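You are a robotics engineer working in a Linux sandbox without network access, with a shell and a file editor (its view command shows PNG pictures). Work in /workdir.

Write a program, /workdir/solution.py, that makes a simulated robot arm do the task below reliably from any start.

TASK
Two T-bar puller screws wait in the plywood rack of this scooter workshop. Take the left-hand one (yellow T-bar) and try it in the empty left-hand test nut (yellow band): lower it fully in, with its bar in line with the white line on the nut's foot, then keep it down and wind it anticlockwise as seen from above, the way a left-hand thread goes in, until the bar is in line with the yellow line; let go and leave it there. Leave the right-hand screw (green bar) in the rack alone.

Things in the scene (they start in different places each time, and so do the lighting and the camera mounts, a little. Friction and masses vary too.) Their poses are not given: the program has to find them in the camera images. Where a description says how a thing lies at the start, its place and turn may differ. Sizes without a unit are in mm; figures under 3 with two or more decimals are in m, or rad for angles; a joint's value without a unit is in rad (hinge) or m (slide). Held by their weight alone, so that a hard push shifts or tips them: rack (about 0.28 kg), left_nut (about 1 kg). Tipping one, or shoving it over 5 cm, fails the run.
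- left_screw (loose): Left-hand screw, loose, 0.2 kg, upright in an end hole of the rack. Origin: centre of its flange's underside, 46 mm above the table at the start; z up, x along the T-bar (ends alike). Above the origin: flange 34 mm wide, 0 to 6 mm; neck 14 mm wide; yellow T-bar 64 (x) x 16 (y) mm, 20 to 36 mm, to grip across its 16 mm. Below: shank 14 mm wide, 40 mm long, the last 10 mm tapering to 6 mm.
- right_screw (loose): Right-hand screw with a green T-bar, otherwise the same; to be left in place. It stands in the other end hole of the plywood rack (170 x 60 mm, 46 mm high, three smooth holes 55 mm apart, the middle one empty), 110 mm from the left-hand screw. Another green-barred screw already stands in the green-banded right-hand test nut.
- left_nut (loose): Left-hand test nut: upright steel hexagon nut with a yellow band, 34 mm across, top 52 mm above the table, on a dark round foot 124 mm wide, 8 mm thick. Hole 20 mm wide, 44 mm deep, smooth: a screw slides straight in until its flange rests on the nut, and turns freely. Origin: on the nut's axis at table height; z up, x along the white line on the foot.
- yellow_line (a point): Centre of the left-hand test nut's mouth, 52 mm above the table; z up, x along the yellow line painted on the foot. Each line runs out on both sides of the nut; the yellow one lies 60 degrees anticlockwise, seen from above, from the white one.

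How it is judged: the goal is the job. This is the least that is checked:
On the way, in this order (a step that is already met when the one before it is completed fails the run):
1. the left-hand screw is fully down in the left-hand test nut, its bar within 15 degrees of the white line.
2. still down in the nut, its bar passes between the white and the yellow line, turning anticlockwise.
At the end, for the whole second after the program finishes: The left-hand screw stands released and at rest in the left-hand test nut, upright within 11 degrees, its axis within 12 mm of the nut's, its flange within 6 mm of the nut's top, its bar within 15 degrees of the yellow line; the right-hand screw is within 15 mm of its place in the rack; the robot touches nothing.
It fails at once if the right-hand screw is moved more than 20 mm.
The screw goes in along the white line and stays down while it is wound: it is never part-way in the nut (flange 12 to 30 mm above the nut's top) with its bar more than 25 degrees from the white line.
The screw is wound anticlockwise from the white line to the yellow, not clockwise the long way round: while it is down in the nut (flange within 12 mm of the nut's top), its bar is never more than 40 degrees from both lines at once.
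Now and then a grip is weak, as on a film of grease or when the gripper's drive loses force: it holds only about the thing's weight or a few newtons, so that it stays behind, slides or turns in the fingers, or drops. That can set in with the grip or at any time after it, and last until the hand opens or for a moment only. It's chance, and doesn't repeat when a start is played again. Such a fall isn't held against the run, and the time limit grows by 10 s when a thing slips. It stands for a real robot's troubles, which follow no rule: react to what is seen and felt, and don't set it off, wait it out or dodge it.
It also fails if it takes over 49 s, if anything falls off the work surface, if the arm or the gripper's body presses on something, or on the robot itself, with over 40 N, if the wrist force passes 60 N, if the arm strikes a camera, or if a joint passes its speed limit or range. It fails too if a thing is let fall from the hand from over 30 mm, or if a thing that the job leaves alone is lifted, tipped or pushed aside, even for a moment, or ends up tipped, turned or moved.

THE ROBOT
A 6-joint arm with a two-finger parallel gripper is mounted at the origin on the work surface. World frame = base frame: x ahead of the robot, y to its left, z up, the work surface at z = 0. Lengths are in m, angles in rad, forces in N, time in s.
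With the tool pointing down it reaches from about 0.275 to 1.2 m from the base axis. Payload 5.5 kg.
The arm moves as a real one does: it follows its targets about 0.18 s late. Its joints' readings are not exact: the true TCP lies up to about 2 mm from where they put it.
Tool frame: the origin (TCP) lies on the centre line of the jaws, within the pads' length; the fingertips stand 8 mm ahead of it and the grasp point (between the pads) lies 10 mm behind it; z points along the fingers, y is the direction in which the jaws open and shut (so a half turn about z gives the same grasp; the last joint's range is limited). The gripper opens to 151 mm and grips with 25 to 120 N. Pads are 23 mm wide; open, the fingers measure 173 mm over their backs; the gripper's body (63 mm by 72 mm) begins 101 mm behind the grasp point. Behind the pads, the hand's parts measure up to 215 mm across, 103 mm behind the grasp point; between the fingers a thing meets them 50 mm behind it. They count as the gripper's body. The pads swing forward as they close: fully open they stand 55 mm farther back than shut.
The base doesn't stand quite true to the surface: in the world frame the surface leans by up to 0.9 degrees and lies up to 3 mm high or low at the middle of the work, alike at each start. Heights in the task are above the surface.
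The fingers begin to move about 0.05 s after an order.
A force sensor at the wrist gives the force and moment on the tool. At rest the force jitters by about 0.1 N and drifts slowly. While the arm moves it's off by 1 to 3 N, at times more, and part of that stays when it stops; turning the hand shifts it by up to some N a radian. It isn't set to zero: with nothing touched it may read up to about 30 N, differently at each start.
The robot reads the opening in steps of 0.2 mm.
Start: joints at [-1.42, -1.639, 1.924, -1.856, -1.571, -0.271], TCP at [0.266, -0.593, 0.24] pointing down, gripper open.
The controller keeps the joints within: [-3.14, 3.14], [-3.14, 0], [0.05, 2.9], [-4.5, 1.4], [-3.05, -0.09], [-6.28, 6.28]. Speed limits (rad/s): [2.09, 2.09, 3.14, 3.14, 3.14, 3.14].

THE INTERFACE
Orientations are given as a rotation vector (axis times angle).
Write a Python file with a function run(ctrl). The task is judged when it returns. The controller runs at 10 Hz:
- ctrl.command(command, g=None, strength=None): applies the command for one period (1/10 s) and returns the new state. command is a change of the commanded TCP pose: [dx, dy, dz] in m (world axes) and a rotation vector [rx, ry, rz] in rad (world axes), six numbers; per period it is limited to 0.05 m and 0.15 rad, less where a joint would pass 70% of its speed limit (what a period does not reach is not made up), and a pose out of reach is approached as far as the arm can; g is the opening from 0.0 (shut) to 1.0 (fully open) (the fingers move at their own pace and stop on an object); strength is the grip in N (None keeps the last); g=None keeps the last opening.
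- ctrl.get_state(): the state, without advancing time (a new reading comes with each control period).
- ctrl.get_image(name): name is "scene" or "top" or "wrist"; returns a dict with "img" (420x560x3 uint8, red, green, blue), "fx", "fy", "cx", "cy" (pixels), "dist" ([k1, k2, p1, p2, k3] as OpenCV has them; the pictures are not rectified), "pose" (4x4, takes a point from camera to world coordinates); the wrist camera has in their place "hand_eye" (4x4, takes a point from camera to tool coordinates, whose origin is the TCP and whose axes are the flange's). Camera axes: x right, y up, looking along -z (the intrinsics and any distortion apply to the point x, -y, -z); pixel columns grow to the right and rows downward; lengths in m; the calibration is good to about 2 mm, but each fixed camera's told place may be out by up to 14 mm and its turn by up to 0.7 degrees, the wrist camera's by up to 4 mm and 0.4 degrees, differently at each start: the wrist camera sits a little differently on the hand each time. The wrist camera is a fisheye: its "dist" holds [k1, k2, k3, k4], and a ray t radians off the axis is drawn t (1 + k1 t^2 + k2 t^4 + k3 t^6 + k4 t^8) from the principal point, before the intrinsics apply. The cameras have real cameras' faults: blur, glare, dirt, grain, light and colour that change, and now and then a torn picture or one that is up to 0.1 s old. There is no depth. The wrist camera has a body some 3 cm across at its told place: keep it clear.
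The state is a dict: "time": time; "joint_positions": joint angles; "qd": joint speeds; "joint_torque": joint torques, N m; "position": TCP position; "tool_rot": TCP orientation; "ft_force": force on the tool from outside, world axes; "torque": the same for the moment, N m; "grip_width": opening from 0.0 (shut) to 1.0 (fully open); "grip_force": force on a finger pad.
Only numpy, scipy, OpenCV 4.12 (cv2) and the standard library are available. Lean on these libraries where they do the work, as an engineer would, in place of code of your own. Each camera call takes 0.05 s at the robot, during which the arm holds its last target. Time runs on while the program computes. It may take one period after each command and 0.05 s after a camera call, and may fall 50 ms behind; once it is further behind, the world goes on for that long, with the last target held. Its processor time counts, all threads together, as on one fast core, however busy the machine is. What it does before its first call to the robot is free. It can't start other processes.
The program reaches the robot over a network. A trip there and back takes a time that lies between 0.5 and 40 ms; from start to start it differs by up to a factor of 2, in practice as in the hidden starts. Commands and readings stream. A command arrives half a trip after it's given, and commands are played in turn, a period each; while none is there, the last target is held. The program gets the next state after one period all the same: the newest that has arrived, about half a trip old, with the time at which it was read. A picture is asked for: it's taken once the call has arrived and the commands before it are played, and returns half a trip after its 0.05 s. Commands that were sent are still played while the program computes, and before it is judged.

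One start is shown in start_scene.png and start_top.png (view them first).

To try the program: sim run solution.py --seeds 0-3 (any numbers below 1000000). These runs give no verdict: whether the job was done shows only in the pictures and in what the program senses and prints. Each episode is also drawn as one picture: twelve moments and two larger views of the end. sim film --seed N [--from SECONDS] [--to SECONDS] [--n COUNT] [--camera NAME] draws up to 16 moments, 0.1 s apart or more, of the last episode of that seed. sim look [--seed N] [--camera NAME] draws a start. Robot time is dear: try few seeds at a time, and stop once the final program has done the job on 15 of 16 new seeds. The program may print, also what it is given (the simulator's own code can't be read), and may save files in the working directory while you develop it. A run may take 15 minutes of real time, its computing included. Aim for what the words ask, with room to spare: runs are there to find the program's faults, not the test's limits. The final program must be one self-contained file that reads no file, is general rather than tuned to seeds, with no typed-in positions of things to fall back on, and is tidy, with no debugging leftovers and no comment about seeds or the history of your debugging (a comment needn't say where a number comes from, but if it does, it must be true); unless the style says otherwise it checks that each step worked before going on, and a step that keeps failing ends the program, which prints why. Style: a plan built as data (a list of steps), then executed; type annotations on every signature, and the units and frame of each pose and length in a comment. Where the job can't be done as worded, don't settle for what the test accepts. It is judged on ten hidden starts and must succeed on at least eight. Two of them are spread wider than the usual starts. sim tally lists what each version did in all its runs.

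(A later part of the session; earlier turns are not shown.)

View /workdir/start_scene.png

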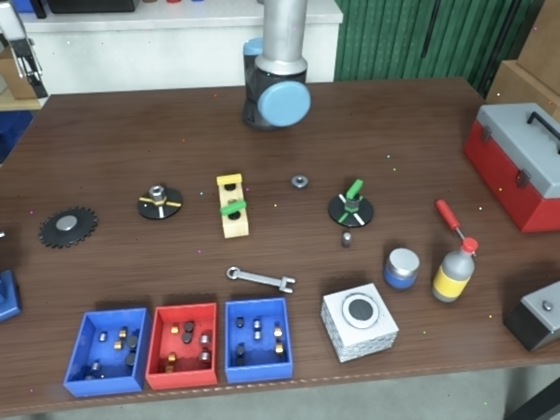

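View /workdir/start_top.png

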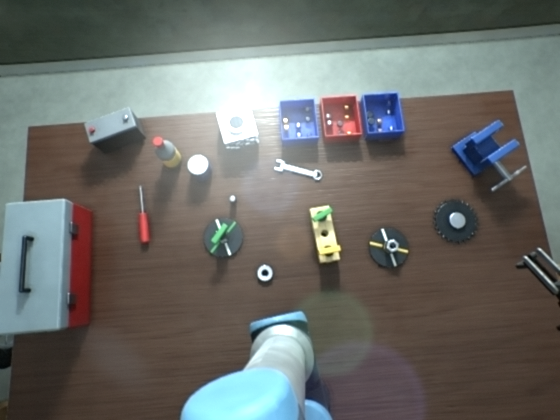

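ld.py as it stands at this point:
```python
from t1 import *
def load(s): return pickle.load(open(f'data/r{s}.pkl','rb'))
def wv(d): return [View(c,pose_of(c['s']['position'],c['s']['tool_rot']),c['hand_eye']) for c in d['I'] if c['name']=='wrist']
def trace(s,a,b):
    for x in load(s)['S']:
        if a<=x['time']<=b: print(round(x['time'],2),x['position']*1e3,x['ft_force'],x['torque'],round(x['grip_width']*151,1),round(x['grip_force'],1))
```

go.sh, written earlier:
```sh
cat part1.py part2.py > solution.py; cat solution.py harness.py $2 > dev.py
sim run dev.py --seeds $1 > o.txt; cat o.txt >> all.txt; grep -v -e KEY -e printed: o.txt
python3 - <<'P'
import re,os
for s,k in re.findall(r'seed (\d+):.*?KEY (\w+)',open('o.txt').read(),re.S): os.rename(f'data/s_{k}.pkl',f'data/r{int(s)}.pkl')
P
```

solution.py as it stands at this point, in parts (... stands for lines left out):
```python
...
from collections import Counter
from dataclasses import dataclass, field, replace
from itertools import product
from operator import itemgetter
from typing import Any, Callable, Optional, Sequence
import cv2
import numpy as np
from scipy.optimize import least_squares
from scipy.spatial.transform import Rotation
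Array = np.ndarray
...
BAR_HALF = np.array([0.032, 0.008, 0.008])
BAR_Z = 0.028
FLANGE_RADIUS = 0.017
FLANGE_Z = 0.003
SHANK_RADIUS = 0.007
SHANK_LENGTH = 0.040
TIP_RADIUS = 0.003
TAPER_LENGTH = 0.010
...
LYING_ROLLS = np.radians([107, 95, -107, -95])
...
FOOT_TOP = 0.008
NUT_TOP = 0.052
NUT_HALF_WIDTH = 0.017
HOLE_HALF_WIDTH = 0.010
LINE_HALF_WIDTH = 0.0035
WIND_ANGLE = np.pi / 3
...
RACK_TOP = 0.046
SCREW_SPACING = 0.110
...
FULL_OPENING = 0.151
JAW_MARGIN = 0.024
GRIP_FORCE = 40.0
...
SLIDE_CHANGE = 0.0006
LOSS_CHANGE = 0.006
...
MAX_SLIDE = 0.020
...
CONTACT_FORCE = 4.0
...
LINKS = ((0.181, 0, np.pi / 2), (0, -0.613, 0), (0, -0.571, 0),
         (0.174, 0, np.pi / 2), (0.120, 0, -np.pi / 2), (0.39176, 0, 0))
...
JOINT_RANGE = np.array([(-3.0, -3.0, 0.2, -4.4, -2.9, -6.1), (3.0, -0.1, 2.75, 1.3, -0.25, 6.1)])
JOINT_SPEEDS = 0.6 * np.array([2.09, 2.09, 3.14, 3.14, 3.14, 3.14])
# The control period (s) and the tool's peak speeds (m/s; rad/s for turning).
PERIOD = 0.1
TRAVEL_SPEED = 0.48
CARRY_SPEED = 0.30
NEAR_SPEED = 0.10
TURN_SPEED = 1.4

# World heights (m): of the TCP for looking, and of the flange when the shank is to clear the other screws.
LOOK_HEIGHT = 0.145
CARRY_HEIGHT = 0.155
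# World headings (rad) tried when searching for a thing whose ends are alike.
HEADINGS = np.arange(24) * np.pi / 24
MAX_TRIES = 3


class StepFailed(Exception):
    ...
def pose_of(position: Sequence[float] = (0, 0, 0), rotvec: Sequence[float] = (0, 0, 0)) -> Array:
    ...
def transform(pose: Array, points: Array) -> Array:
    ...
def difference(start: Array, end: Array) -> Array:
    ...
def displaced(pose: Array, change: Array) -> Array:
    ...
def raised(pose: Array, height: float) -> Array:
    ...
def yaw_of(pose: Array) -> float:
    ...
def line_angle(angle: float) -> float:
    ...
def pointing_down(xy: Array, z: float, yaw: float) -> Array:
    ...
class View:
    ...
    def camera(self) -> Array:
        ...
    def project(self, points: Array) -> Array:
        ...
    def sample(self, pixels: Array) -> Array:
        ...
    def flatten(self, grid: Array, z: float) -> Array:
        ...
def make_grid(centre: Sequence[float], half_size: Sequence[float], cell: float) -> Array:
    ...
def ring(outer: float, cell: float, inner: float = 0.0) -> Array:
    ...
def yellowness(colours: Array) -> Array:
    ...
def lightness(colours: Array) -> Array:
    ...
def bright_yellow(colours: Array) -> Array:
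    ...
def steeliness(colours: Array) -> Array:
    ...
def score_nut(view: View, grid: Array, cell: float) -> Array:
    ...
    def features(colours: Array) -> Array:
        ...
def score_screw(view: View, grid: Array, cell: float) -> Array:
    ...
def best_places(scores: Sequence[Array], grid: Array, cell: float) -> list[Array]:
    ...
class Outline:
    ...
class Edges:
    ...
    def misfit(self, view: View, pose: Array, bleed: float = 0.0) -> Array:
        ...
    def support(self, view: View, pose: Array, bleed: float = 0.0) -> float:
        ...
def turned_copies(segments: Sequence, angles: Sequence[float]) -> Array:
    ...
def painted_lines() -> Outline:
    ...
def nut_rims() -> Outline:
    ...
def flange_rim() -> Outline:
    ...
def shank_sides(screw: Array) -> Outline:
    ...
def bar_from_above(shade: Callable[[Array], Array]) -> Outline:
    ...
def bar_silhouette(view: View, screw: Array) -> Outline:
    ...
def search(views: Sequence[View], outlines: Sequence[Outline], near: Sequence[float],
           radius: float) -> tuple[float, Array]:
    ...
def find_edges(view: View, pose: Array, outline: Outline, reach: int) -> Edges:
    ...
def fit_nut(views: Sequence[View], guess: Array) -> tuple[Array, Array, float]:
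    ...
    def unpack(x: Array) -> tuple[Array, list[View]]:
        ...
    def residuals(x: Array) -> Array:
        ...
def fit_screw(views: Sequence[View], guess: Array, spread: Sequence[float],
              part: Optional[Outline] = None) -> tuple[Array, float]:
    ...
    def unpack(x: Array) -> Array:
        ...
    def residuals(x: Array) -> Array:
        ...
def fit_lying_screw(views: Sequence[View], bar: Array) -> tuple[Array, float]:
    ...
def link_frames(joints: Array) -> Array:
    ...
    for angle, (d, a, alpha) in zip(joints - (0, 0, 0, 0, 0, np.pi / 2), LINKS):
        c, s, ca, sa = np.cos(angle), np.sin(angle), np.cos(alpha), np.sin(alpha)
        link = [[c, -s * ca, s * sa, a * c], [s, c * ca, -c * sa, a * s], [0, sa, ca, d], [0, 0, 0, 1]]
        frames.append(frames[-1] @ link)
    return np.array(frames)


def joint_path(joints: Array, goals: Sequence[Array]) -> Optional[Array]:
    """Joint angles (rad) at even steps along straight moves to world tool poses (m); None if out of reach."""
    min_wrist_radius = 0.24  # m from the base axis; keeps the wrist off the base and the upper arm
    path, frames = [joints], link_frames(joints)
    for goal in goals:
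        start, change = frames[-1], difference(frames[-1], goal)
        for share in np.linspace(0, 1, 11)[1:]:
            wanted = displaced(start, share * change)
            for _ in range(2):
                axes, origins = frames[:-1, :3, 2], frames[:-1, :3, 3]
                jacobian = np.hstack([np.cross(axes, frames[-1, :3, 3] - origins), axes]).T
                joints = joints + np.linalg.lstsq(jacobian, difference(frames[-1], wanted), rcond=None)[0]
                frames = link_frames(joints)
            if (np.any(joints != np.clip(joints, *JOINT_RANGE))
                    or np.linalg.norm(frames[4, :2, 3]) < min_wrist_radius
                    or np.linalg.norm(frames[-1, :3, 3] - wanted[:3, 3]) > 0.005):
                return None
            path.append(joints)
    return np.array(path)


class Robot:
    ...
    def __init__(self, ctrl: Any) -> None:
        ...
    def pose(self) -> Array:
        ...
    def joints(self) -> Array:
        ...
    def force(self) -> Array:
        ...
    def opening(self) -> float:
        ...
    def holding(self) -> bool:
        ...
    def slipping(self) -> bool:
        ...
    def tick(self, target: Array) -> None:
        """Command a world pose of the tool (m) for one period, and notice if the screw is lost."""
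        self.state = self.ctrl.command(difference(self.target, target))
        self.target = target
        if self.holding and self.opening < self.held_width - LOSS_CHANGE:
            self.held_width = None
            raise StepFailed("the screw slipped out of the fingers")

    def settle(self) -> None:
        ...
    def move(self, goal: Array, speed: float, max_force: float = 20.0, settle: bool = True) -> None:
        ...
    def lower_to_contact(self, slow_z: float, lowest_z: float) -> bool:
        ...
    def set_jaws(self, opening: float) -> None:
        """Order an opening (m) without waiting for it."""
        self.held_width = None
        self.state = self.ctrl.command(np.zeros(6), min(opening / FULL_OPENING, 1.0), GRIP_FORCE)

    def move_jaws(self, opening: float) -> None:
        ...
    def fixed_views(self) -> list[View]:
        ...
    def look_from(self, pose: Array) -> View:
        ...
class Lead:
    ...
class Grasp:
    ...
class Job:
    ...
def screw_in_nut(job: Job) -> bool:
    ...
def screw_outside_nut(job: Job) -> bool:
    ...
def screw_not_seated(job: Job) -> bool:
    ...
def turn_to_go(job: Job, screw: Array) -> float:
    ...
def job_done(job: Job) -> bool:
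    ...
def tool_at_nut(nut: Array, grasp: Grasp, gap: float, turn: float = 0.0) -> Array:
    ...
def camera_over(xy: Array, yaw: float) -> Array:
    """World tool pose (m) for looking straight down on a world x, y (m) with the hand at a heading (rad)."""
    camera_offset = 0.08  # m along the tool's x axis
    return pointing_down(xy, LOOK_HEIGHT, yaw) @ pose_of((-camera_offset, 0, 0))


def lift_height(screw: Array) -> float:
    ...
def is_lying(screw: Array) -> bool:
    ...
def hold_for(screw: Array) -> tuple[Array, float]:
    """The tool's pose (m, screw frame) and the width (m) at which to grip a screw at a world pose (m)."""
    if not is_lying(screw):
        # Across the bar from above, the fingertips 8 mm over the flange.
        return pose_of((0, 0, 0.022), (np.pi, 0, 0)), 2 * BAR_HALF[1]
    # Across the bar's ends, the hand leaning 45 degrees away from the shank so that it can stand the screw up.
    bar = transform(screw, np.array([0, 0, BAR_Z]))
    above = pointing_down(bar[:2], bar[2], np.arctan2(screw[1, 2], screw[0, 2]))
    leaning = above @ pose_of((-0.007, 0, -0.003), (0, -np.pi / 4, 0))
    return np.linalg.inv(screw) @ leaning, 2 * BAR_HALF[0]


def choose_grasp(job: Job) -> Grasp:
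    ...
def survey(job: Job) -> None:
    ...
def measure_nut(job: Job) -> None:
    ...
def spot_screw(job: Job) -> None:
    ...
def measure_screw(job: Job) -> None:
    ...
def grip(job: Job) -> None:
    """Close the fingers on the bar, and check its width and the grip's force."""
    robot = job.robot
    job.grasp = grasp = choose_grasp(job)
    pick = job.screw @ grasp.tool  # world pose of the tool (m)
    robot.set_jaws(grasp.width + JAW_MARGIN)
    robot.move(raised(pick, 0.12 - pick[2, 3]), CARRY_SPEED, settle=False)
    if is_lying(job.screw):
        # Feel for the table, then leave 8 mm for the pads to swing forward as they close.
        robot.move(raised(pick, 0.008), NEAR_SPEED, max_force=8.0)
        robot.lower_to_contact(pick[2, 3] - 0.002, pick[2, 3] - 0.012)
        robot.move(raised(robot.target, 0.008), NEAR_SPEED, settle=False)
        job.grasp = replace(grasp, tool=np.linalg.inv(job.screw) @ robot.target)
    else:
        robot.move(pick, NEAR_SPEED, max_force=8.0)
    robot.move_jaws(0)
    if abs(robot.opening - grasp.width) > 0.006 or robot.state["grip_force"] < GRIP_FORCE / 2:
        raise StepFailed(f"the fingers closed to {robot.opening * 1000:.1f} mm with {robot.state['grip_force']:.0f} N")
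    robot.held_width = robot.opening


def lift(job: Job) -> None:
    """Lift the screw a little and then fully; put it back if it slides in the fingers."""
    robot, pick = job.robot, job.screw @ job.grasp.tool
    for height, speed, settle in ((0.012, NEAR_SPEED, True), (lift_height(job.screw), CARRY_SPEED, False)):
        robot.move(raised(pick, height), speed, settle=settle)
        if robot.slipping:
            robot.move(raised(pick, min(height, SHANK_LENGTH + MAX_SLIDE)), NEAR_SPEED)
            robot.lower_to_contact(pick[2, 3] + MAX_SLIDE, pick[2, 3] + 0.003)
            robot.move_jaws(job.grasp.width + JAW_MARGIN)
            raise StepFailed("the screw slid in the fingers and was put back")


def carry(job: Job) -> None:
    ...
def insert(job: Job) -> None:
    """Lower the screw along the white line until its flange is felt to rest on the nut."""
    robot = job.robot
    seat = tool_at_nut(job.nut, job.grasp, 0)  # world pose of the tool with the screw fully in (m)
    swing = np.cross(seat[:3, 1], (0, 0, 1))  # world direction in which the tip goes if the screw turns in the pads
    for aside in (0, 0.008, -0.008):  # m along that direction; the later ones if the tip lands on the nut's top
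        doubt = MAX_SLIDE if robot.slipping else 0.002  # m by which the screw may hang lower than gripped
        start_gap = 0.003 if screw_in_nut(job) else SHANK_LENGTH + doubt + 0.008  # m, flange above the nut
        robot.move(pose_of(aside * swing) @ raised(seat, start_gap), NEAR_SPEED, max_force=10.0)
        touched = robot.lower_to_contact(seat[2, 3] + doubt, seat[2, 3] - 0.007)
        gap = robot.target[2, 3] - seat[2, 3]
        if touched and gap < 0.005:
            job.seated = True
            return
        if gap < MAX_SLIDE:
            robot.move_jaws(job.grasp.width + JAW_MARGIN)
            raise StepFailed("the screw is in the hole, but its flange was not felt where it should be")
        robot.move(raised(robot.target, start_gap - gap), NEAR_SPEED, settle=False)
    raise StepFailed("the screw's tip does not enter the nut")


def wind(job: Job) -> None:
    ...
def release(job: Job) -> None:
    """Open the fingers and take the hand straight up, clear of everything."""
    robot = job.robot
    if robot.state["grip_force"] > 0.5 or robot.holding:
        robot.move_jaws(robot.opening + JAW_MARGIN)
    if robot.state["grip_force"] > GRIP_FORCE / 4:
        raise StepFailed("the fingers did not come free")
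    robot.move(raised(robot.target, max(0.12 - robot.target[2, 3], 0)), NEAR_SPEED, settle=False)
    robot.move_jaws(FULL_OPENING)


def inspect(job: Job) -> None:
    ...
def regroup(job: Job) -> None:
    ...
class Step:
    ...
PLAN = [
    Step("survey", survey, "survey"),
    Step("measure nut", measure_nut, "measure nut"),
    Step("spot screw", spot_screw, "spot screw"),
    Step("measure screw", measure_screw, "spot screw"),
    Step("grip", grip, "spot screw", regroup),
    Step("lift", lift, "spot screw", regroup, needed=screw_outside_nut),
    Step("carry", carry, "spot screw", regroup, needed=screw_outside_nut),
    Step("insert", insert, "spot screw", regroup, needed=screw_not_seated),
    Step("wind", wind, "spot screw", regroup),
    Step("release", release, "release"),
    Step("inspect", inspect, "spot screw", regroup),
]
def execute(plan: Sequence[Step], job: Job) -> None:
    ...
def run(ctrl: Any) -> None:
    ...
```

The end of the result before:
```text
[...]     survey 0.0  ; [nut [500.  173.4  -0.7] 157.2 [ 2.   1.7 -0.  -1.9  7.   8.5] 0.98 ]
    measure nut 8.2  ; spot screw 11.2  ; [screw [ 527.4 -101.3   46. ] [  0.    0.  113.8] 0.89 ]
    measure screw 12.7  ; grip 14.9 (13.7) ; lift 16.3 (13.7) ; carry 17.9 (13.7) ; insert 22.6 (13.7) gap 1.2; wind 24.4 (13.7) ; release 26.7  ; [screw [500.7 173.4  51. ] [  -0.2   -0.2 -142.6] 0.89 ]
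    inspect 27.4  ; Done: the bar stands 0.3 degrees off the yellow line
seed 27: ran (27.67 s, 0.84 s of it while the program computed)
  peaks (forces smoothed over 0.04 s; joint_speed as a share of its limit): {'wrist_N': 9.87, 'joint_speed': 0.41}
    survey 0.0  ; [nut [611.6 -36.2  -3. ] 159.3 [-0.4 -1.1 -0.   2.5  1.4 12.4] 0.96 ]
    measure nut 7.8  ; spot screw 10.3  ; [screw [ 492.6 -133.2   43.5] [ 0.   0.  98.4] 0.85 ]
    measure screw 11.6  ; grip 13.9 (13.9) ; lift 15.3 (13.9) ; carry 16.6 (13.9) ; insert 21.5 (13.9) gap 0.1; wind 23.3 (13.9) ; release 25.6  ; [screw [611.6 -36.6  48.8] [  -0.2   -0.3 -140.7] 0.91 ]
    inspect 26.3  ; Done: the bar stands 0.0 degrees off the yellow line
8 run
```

```bash
cd /workdir; python3 - <<'E'
s=open('part2.py').read()
s=s.replace("    min_wrist_radius = 0.24  # m from the base axis; keeps the wrist off the base and the upper arm\n","")
s=s.replace("or np.linalg.norm(frames[4, :2, 3]) < min_wrist_radius","or not clears_base(frames[4, :3, 3])")
s=s.replace('''def joint_path(''','''def clears_base(wrist: Array) -> bool:
    """Whether the wrist, at a world position (m), keeps off the upper arm and, lower down, the shoulder."""
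    return bool(np.linalg.norm(wrist[:2]) > (0.20 if wrist[2] > 0.42 else 0.25))


def joint_path(''')
s=s.replace('''    camera_offset = 0.08  # m along the tool's x axis
    return pointing_down(xy, LOOK_HEIGHT, yaw) @ pose_of((-camera_offset, 0, 0))
''','''    camera_offset, least_reach = 0.08, 0.32  # m along the tool's x axis; m from the base axis
    tcp = xy - camera_offset * np.array([np.cos(yaw), np.sin(yaw)])
    return pointing_down(tcp * max(1.0, least_reach / np.linalg.norm(tcp)), LOOK_HEIGHT, yaw)
''')
s=s.replace("    robot, pick = job.robot, job.screw @ job.grasp.tool\n","    robot, pick = job.robot, job.screw @ job.grasp.tool  # world pose of the tool at the grip (m)\n")
s=s.replace("raised(pick, 0.12 - pick[2, 3])","raised(pick, CLEAR_HEIGHT - pick[2, 3])").replace("max(0.12 - robot.target[2, 3], 0)","max(CLEAR_HEIGHT - robot.target[2, 3], 0)")
s=s.replace("        gap = robot.target[2, 3] - seat[2, 3]\n","        gap = robot.target[2, 3] - seat[2, 3]  # m, world z\n")
s=s.replace("    leaning = above @ pose_of((-0.007, 0, -0.003), (0, -np.pi / 4, 0))\n","    leaning = above @ pose_of((-0.007, 0, -0.003), (0, -np.pi / 4, 0))  # world (m); the bar well within the pads\n")
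open('part2.py','w').write(s)
s=open('part1.py').read()
s=s.replace('''# World heights (m): of the TCP for looking, and of the flange when the shank is to clear the other screws.
LOOK_HEIGHT = 0.145
''','''# World heights (m): the TCP's for looking and for clearing the screws, and the flange's for carrying.
LOOK_HEIGHT = 0.145
CLEAR_HEIGHT = 0.120
''')
open('part1.py','w').write(s)
E
cat > xa.py <<'E'
_done=[]
def _hook(n,job):
    global _inject
    if n=='lift' and not _done:
        def _inject(s,g):
            _done.append(1); return 16.3/151 if len(_done)==1 else g
E
cat > xb.py <<'E'
_done=[]
def _hook(n,job):
    global _inject
    if n=='insert' and not _done:
        def _inject(s,g):
            if job.robot.pose[2,3]<.102 or _done:
                _done.append(1)
                if len(_done)==1: return .14
                if len(_done)==3: return 0.
            return g
E
bash go.sh 11 xa.py | grep -v drawn;  bash go.sh 24 xb.py | grep -v drawn; sed 's/insert/lift/; s/<.102/>.09/' xb.py > xc.py; bash go.sh 0 xc.py | grep -v drawn; awk 'length>120' solution.py; wc -l solution.py
```

```text
seed 11: ran (42.53 s, 1.11 s of it while the program computed)
  peaks (forces smoothed over 0.04 s; joint_speed as a share of its limit): {'wrist_N': 9.07, 'joint_speed': 0.51}
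    survey 0.0  ; [nut [570.3 342.7  -3.7] 154.4 [ 2.6 -0.4 -0.   1.5  4.9 13.7] 0.96 ]
    measure nut 8.9  ; spot screw 13.2  ; [screw [ 370.7 -281.3   44.7] [ 0.   0.  62.2] 0.96 ]
    measure screw 14.3  ; grip 16.6 (13.9) ; 19.5 s: 'lift' failed: the screw slid in the fingers and was put back
    spot screw 23.3  ; [screw [ 370.3 -281.7   43.6] [ 0.   0.  61.2] 0.95 ]
    measure screw 24.2  ; grip 26.3 (13.9) ; lift 27.7 (13.9) ; carry 31.3 (13.9) ; insert 36.3 (13.9) gap -0.6; wind 38.1 (13.9) ; release 40.4  ; [screw [570.3 342.2  48. ] [  -0.1   -0.2 -145.5] 0.89 ]
    inspect 41.1  ; Done: the bar stands 0.1 degrees off the yellow line
1 run
seed 24: ran (22.75 s, 0.82 s of it while the program computed)
  peaks (forces smoothed over 0.04 s; joint_speed as a share of its limit): {'wrist_N': 29.2, 'joint_speed': 0.41}
    survey 0.0  ; [nut [619.6  -1.4  -2.3] 151.6 [-3.2  4.3 -0.  -1.9  0.6 13. ] 0.91 ]
    measure nut 7.9  ; spot screw 11.0  ; [screw [ 514.3 -322.8   43.1] [ 0.   0.  47.1] 0.93 ]
    measure screw 12.3  ; grip 14.5 (13.9) ; lift 15.9 (13.9) ; carry 18.1 (13.9) ; 21.0 s: 'insert' failed: the screw slipped out of the fingers
    Stopped: the fingers did not come free
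1 run
seed 0: ran (37.7 s, 1.07 s of it while the program computed)
  peaks (forces smoothed over 0.04 s; joint_speed as a share of its limit): {'wrist_N': 9.77, 'joint_speed': 0.41}
    survey 0.0  ; [nut [527.7 -10.6   1.2] 15.8 [ 1.2 -0.4  0.  -4.4  4.9 13.2] 0.8 ]
    measure nut 7.7  ; spot screw 10.1  ; [screw [614.8 197.7  44.1] [ 0.   0.  89.7] 0.87 ]
    measure screw 11.3  ; grip 13.6 (13.7) ; 16.5 s: 'lift' failed: the screw slid in the fingers and was put back
    spot screw 20.5  ; [screw [614.4 198.   44.8] [ 0.   0.  88.8] 0.85 ]
    measure screw 21.3  ; grip 23.4 (13.7) ; lift 24.8 (13.7) ; carry 26.4 (13.7) ; insert 31.5 (13.7) gap -0.5; wind 33.3 (13.7) ; release 35.6  ; [screw [527.9 -10.   53.2] [ 0.  -0.1 75.5] 0.89 ]
    inspect 36.3  ; Done: the bar stands 0.3 degrees off the yellow line
1 run
918 solution.py
```

```bash
cd /workdir; python3 -c "
from ld import *
trace(24,20.2,23)"
```

```text
20.23 [619.6   -1.31 109.31] [-1.33 -3.22  5.11] [-0.14 -0.15 -0.11] 13.9 40.0
20.33 [619.57  -1.3  107.32] [-1.2  -3.48  4.9 ] [-0.13 -0.15 -0.1 ] 13.9 40.0
20.43 [619.6   -1.3  105.33] [-1.47 -3.22  4.54] [-0.14 -0.14 -0.1 ] 13.9 40.0
20.53 [619.6   -1.31 103.32] [-1.11 -3.13  4.75] [-0.14 -0.15 -0.09] 13.9 40.0
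20.63 [619.61  -1.32 101.32] [-1.37 -3.17  4.38] [-0.12 -0.14 -0.09] 13.9 40.0
20.73 [619.61  -1.27  99.35] [-1.13 -2.97  6.46] [-0.13 -0.12 -0.09] 17.6 0.0
20.83 [619.76  -1.36  97.49] [-0.98 -3.42  6.52] [-0.14 -0.15 -0.11] 21.1 0.0
20.93 [619.77  -1.33  95.51] [-0.97 -3.35  6.47] [-0.13 -0.16 -0.09] 17.4 0.0
21.03 [619.86  -1.53  93.67] [ -4.88 -16.31  15.45] [-3.07  0.75 -0.1 ] 1.7 2.9
21.13 [621.21  -1.74  93.18] [-4.1   1.7  37.22] [ 1.69  1.05 -0.16] 3.7 15.9
21.23 [621.78  -1.63  92.43] [ 0.07  0.64 23.86] [ 1.21 -0.26 -0.11] 19.9 9.2
21.33 [621.42  -1.56  91.67] [-1.18  0.5  27.28] [ 1.11  0.1  -0.13] 25.8 10.1
21.43 [621.5  -1.6  91.6] [-1.57  0.27 28.59] [ 1.13  0.27 -0.15] 25.8 10.7
```

```bash
cd /workdir; python3 - <<'E'
s=open('part2.py').read()
s=s.replace('''            self.held_width = None
            raise StepFailed("the screw slipped out''','''            self.held_width = None
            # Rise 4 mm, or the shut fingers may press on a screw that has dropped into a hole.
            self.tick(raised(target, max(self.pose[2, 3] - target[2, 3], 0) + 0.004))
            raise StepFailed("the screw slipped out''')
s=s.replace('''    if robot.state["grip_force"] > 0.5 or robot.holding:
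        robot.move_jaws(robot.opening + JAW_MARGIN)
    if robot.state["grip_force"] > GRIP_FORCE / 4:
        raise StepFailed("the fingers did not come free")
''','''    if robot.opening < job.grasp.width + JAW_MARGIN / 2:
        robot.move_jaws(job.grasp.width + JAW_MARGIN)
    if robot.opening < job.grasp.width:
        raise StepFailed("the fingers did not open")
''')
s=s.replace('''    """Open the fingers and take the hand straight up, clear of everything."""
    robot = job.robot
''','''    """Open the fingers and take the hand straight up, clear of everything."""
    robot, width = job.robot, job.grasp.width if job.grasp else 0.0  # m between the pads
''').replace('''    if robot.opening < job.grasp.width + JAW_MARGIN / 2:
        robot.move_jaws(job.grasp.width + JAW_MARGIN)
    if robot.opening < job.grasp.width:''','''    if robot.opening < width + JAW_MARGIN / 2:
        robot.move_jaws(width + JAW_MARGIN)
    if robot.opening < width:''')
open('part2.py','w').write(s)
E
bash go.sh 24 xb.py | grep -v drawn; sed -n 1,135p solution.py
```

```text
seed 24: ran (36.45 s, 1.06 s of it while the program computed)
  peaks (forces smoothed over 0.04 s; joint_speed as a share of its limit): {'wrist_N': 31.65, 'joint_speed': 0.41}
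    survey 0.0  ; [nut [619.6  -1.4  -2.6] 151.6 [-3.1  4.3 -0.  -1.9  0.5 13.2] 0.93 ]
    measure nut 7.9  ; spot screw 11.0  ; [screw [ 514.4 -322.8   43.2] [ 0.   0.  47.1] 0.92 ]
    measure screw 12.4  ; grip 14.7 (13.9) ; lift 16.1 (13.9) ; carry 18.3 (13.9) ; 21.3 s: 'insert' failed: the screw slipped out of the fingers
    spot screw 25.1  ; [screw [623.1  -0.7  47.9] [  0.    0.  157.5] 0.91 ]
    measure screw 26.1  ; grip 28.3 (13.9) ; insert 30.3 (13.9) gap -0.8; wind 32.1 (13.9) ; release 34.4  ; [screw [619.7  -1.4  49.6] [  -0.1   -0.2 -149.1] 0.67 ]
    inspect 35.1  ; Done: the bar stands 0.6 degrees off the yellow line
1 run
"""Put the left-hand T-bar screw into its test nut and wind it from the white line to the yellow.

Lengths are in m, angles in rad, forces in N and times in s unless a comment says otherwise.
A pose is a 4x4 matrix that takes points from a thing's own frame to the frame named with it.
  world: the robot's base; x ahead, y left, z up.
  tool:  origin at the TCP; z along the fingers, y the way the jaws move, the camera on the +x side.
  screw: origin at the centre of the flange's underside; z towards the bar, x along the bar.
  nut:   origin on its axis at table height; z up, x along the white line.
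"""
from collections import Counter
from dataclasses import dataclass, field, replace
from itertools import product
from operator import itemgetter
from typing import Any, Callable, Optional, Sequence

import cv2
import numpy as np
from scipy.optimize import least_squares
from scipy.spatial.transform import Rotation

Array = np.ndarray

# The screw (m, screw frame); BAR_Z and FLANGE_Z are at half the part's height.
BAR_HALF = np.array([0.032, 0.008, 0.008])
BAR_Z = 0.028
FLANGE_RADIUS = 0.017
FLANGE_Z = 0.003
SHANK_RADIUS = 0.007
SHANK_LENGTH = 0.040
TIP_RADIUS = 0.003
TAPER_LENGTH = 0.010
# A fallen screw rests on its bar and its flange's rim, rolled (rad) either way about the bar:
# 107 degrees on the flat, less with the bar propped up.
LYING_ROLLS = np.radians([107, 95, -107, -95])
# The nut (m and rad, nut frame).
FOOT_TOP = 0.008
NUT_TOP = 0.052
NUT_HALF_WIDTH = 0.017
HOLE_HALF_WIDTH = 0.010
LINE_HALF_WIDTH = 0.0035
WIND_ANGLE = np.pi / 3
# The rack (m): its top above the table, and the distance between its two screws.
RACK_TOP = 0.046
SCREW_SPACING = 0.110

# The gripper: widest opening (m), opening beyond the width to be gripped (m), grip force (N).
FULL_OPENING = 0.151
JAW_MARGIN = 0.024
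GRIP_FORCE = 40.0
# The fingers flex as the screw slides along them: changes of the opening (m) that show a slide and a loss.
SLIDE_CHANGE = 0.0006
LOSS_CHANGE = 0.006
# How far (m, along the fingers) the screw can slide and still be held.
MAX_SLIDE = 0.020
# Upward force (N) that shows that the screw, which weighs 2 N, has come to rest on something.
CONTACT_FORCE = 4.0

# The arm: Denavit-Hartenberg d (m), a (m) and alpha (rad) up to the TCP, fitted to its own readings.
LINKS = ((0.181, 0, np.pi / 2), (0, -0.613, 0), (0, -0.571, 0),
         (0.174, 0, np.pi / 2), (0.120, 0, -np.pi / 2), (0.39176, 0, 0))
# Lowest and highest joint angles (rad) and joint speeds (rad/s) to use, inside the controller's limits.
JOINT_RANGE = np.array([(-3.0, -3.0, 0.2, -4.4, -2.9, -6.1), (3.0, -0.1, 2.75, 1.3, -0.25, 6.1)])
JOINT_SPEEDS = 0.6 * np.array([2.09, 2.09, 3.14, 3.14, 3.14, 3.14])
# The control period (s) and the tool's peak speeds (m/s; rad/s for turning).
PERIOD = 0.1
TRAVEL_SPEED = 0.48
CARRY_SPEED = 0.30
NEAR_SPEED = 0.10
TURN_SPEED = 1.4

# World heights (m): the TCP's for looking and for clearing the screws, and the flange's for carrying.
LOOK_HEIGHT = 0.145
CLEAR_HEIGHT = 0.120
CARRY_HEIGHT = 0.155
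# World headings (rad) tried when searching for a thing whose ends are alike.
HEADINGS = np.arange(24) * np.pi / 24
MAX_TRIES = 3


class StepFailed(Exception):
    """A step's check showed that it did not work."""


# ---------------------------------------------------------------- geometry

def pose_of(position: Sequence[float] = (0, 0, 0), rotvec: Sequence[float] = (0, 0, 0)) -> Array:
    """The pose with this position (m) and rotation vector (rad), both in the parent frame."""
    pose = np.eye(4)
    pose[:3, :3] = Rotation.from_rotvec(rotvec).as_matrix()
    pose[:3, 3] = position
    return pose


def transform(pose: Array, points: Array) -> Array:
    """Points (m, the pose's own frame) in the pose's parent frame."""
    return points @ pose[:3, :3].T + pose[:3, 3]


def difference(start: Array, end: Array) -> Array:
    """Shift (m) and rotation vector (rad) from one pose to another, in their parent's axes."""
    turn = Rotation.from_matrix(end[:3, :3] @ start[:3, :3].T)
    return np.r_[end[:3, 3] - start[:3, 3], turn.as_rotvec()]


def displaced(pose: Array, change: Array) -> Array:
    """The pose after a shift (m) and a turn about its origin (rad), in its parent's axes."""
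    result = pose_of(rotvec=change[3:]) @ pose
    result[:3, 3] = pose[:3, 3] + change[:3]
    return result


def raised(pose: Array, height: float) -> Array:
    """A world pose moved up by a height (m)."""
    return pose_of((0, 0, height)) @ pose


def yaw_of(pose: Array) -> float:
    """Heading (rad) of a pose's x axis about its parent's z axis."""
    return float(np.arctan2(pose[1, 0], pose[0, 0]))


def line_angle(angle: float) -> float:
    """An angle between undirected lines (rad), brought within a quarter turn of zero."""
    return (angle + np.pi / 2) % np.pi - np.pi / 2


def pointing_down(xy: Array, z: float, yaw: float) -> Array:
    """World pose of the tool pointing down at a place (m) with its x axis at a heading (rad)."""
    return pose_of((*xy, z), (0, 0, yaw)) @ pose_of(rotvec=(np.pi, 0, 0))


# ---------------------------------------------------------------- pictures

@dataclass(frozen=True)
class View:
```

```bash
cd /workdir; sim run solution.py --seeds 100-115 | tee final.txt | grep -v -e printed -e drawn; python3 - <<'E'
import re,cv2,numpy as np,ast
I=[cv2.imread(p) for p in re.findall(r'(/workdir\S+png)',open('final.txt').read())];print(len(I))
O=[np.hstack([i[760:980,200:400],cv2.resize(i[740:1040,700:1120],(308,220))]) for i in I];O+=[O[0]*0]*(-len(O)%3)
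cv2.imwrite('m.png',np.vstack([np.hstack(O[k:k+3]) for k in range(0,len(O),3)]))
for n in ast.walk(ast.parse(open('solution.py').read())):
    if isinstance(n,ast.FunctionDef) and (n.returns is None or any(a.annotation is None and a.arg!='self' for a in n.args.args)): print('unannotated',n.name)
E
```

View /workdir/m.png

```text
seed 100: ran (28.13 s, 0.61 s of it while the program computed)
  peaks (forces smoothed over 0.04 s; joint_speed as a share of its limit): {'wrist_N': 12.15, 'joint_speed': 0.42}
    Done: the bar stands 0.1 degrees off the yellow line
seed 101: ran (27.02 s, 0.62 s of it while the program computed)
  peaks (forces smoothed over 0.04 s; joint_speed as a share of its limit): {'wrist_N': 8.8, 'joint_speed': 0.43}
    Done: the bar stands 0.6 degrees off the yellow line
seed 102: ran (28.18 s, 0.6 s of it while the program computed)
  peaks (forces smoothed over 0.04 s; joint_speed as a share of its limit): {'wrist_N': 8.09, 'joint_speed': 0.48}
    Done: the bar stands 1.3 degrees off the yellow line
seed 103: ran (29.57 s, 0.63 s of it while the program computed)
  peaks (forces smoothed over 0.04 s; joint_speed as a share of its limit): {'wrist_N': 8.69, 'joint_speed': 0.42}
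    Done: the bar stands 0.3 degrees off the yellow line
seed 104: ran (31.46 s, 0.66 s of it while the program computed)
  peaks (forces smoothed over 0.04 s; joint_speed as a share of its limit): {'wrist_N': 9.61, 'joint_speed': 0.55}
    Done: the bar stands 0.5 degrees off the yellow line
seed 105: ran (26.56 s, 0.66 s of it while the program computed)
  peaks (forces smoothed over 0.04 s; joint_speed as a share of its limit): {'wrist_N': 9.42, 'joint_speed': 0.43}
    Done: the bar stands 0.3 degrees off the yellow line
seed 106: ran (28.92 s, 0.64 s of it while the program computed)
  peaks (forces smoothed over 0.04 s; joint_speed as a share of its limit): {'wrist_N': 9.39, 'joint_speed': 0.42}
    Done: the bar stands 0.1 degrees off the yellow line
seed 107: ran (27.83 s, 0.61 s of it while the program computed)
  peaks (forces smoothed over 0.04 s; joint_speed as a share of its limit): {'wrist_N': 11.97, 'joint_speed': 0.42}
    Done: the bar stands 0.3 degrees off the yellow line
seed 108: ran (27.62 s, 0.6 s of it while the program computed)
  peaks (forces smoothed over 0.04 s; joint_speed as a share of its limit): {'wrist_N': 9.15, 'joint_speed': 0.43}
    Done: the bar stands 0.2 degrees off the yellow line
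seed 109: ran (28.6 s, 0.57 s of it while the program computed)
  peaks (forces smoothed over 0.04 s; joint_speed as a share of its limit): {'wrist_N': 9.34, 'joint_speed': 0.42}
    Done: the bar stands 0.4 degrees off the yellow line
seed 110: ran (29.52 s, 0.62 s of it while the program computed)
  peaks (forces smoothed over 0.04 s; joint_speed as a share of its limit): {'wrist_N': 9.52, 'joint_speed': 0.42}
    Done: the bar stands 0.3 degrees off the yellow line
seed 111: ran (29.11 s, 0.62 s of it while the program computed)
  peaks (forces smoothed over 0.04 s; joint_speed as a share of its limit): {'wrist_N': 11.93, 'joint_speed': 0.43}
    Done: the bar stands 0.2 degrees off the yellow line
seed 112: ran (29.52 s, 0.6 s of it while the program computed)
  peaks (forces smoothed over 0.04 s; joint_speed as a share of its limit): {'wrist_N': 9.25, 'joint_speed': 0.47}
    Done: the bar stands 0.9 degrees off the yellow line
seed 113: ran (28.18 s, 0.58 s of it while the program computed)
  peaks (forces smoothed over 0.04 s; joint_speed as a share of its limit): {'wrist_N': 13.09, 'joint_speed': 0.53}
    Done: the bar stands 0.8 degrees off the yellow line
seed 114: ran (27.27 s, 0.59 s of it while the program computed)
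  peaks (forces smoothed over 0.04 s; joint_speed as a share of its limit): {'wrist_N': 9.2, 'joint_speed': 0.43}
    Done: the bar stands 0.3 degrees off the yellow line
seed 115: ran (29.22 s, 0.72 s of it while the program computed)
  peaks (forces smoothed over 0.04 s; joint_speed as a share of its limit): {'wrist_N': 8.78, 'joint_speed': 0.46}
    Done: the bar stands 0.2 degrees off the yellow line
16 run
16
```

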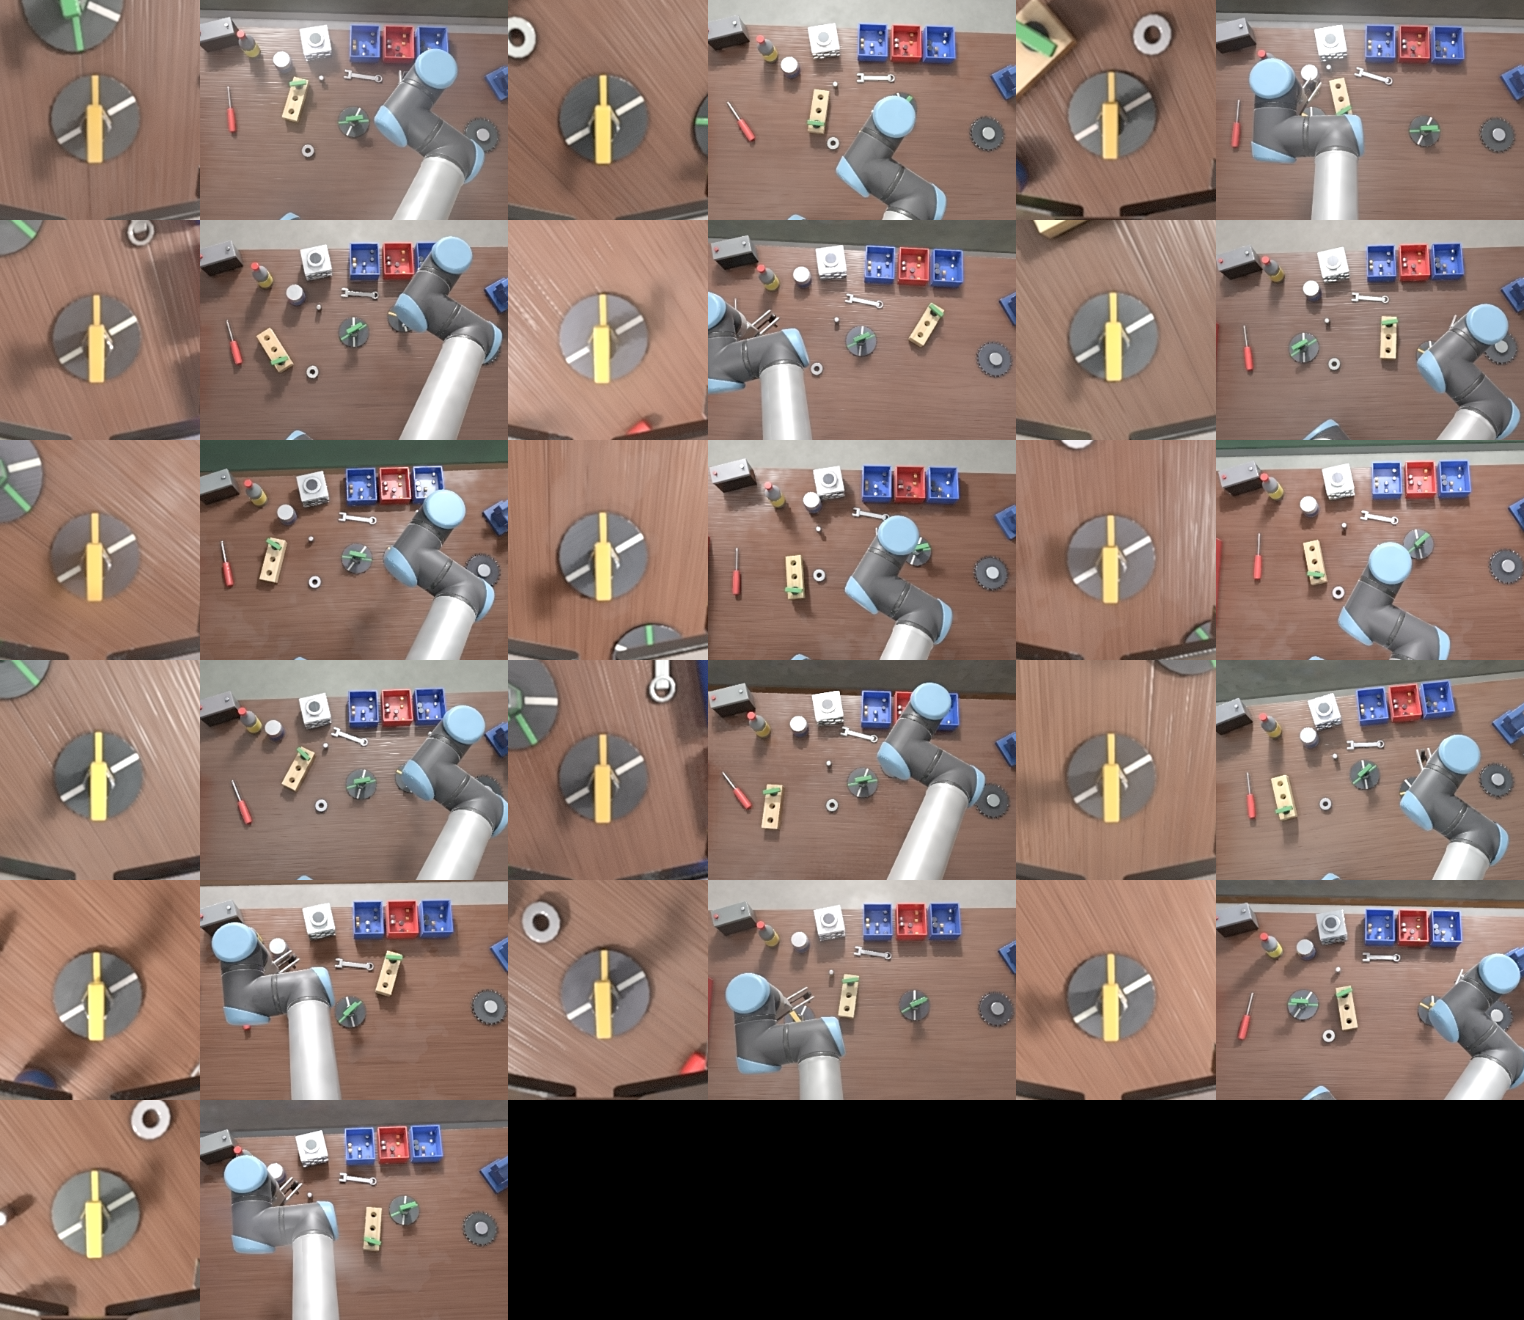

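```bash
cd /workdir; sim tally; mkdir -p dev; for f in *; do case $f in solution.py|start_*.png|pics|dev) ;; *) mv "$f" dev/;; esac; done; ls
```

```text
versions 1-3: 25 runs
version 4, dev.py: 4 runs, on seeds 0-3; peak wrist force 48 N, highest fall 0 mm, largest shift of a thing to be left alone 0 mm
version 5, dev.py: 1 runs, on seeds 0; peak wrist force 2 N, highest fall 0 mm, largest shift of a thing to be left alone 0 mm
version 6, dev.py: 12 runs, on seeds 0-11; peak wrist force 14 N, highest fall 0 mm, largest shift of a thing to be left alone 0 mm
version 7, dev.py: 4 runs, on seeds 12-15; peak wrist force 10 N, highest fall 84 mm, largest shift of a thing to be left alone 0 mm
version 8, dev.py: 5 runs, on seeds 13-17; peak wrist force 62 N, highest fall 94 mm, largest shift of a thing to be left alone 70 mm
version 9, dev.py: 3 runs, on seeds 14-16; peak wrist force 28 N, highest fall 95 mm, largest shift of a thing to be left alone 0 mm
version 10, dev.py: 10 runs, on seeds 0,7,20-27; peak wrist force 14 N, highest fall 0 mm, largest shift of a thing to be left alone 0 mm
version 11, dev.py: 1 runs, on seeds 11; peak wrist force 9 N, highest fall 0 mm, largest shift of a thing to be left alone 0 mm
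version 12, dev.py: 1 runs, on seeds 24; peak wrist force 29 N, highest fall 18 mm, largest shift of a thing to be left alone 0 mm
version 13, dev.py: 1 runs, on seeds 0; peak wrist force 10 N, highest fall 0 mm, largest shift of a thing to be left alone 0 mm
version 14, dev.py: 1 runs, on seeds 24; peak wrist force 32 N, highest fall 17 mm, largest shift of a thing to be left alone 0 mm
version 15, solution.py as it stands: 16 runs, on seeds 100-115; peak wrist force 13 N, highest fall 0 mm, largest shift of a thing to be left alone 0 mm
dev
pics
solution.py
start_scene.png
start_top.png
```

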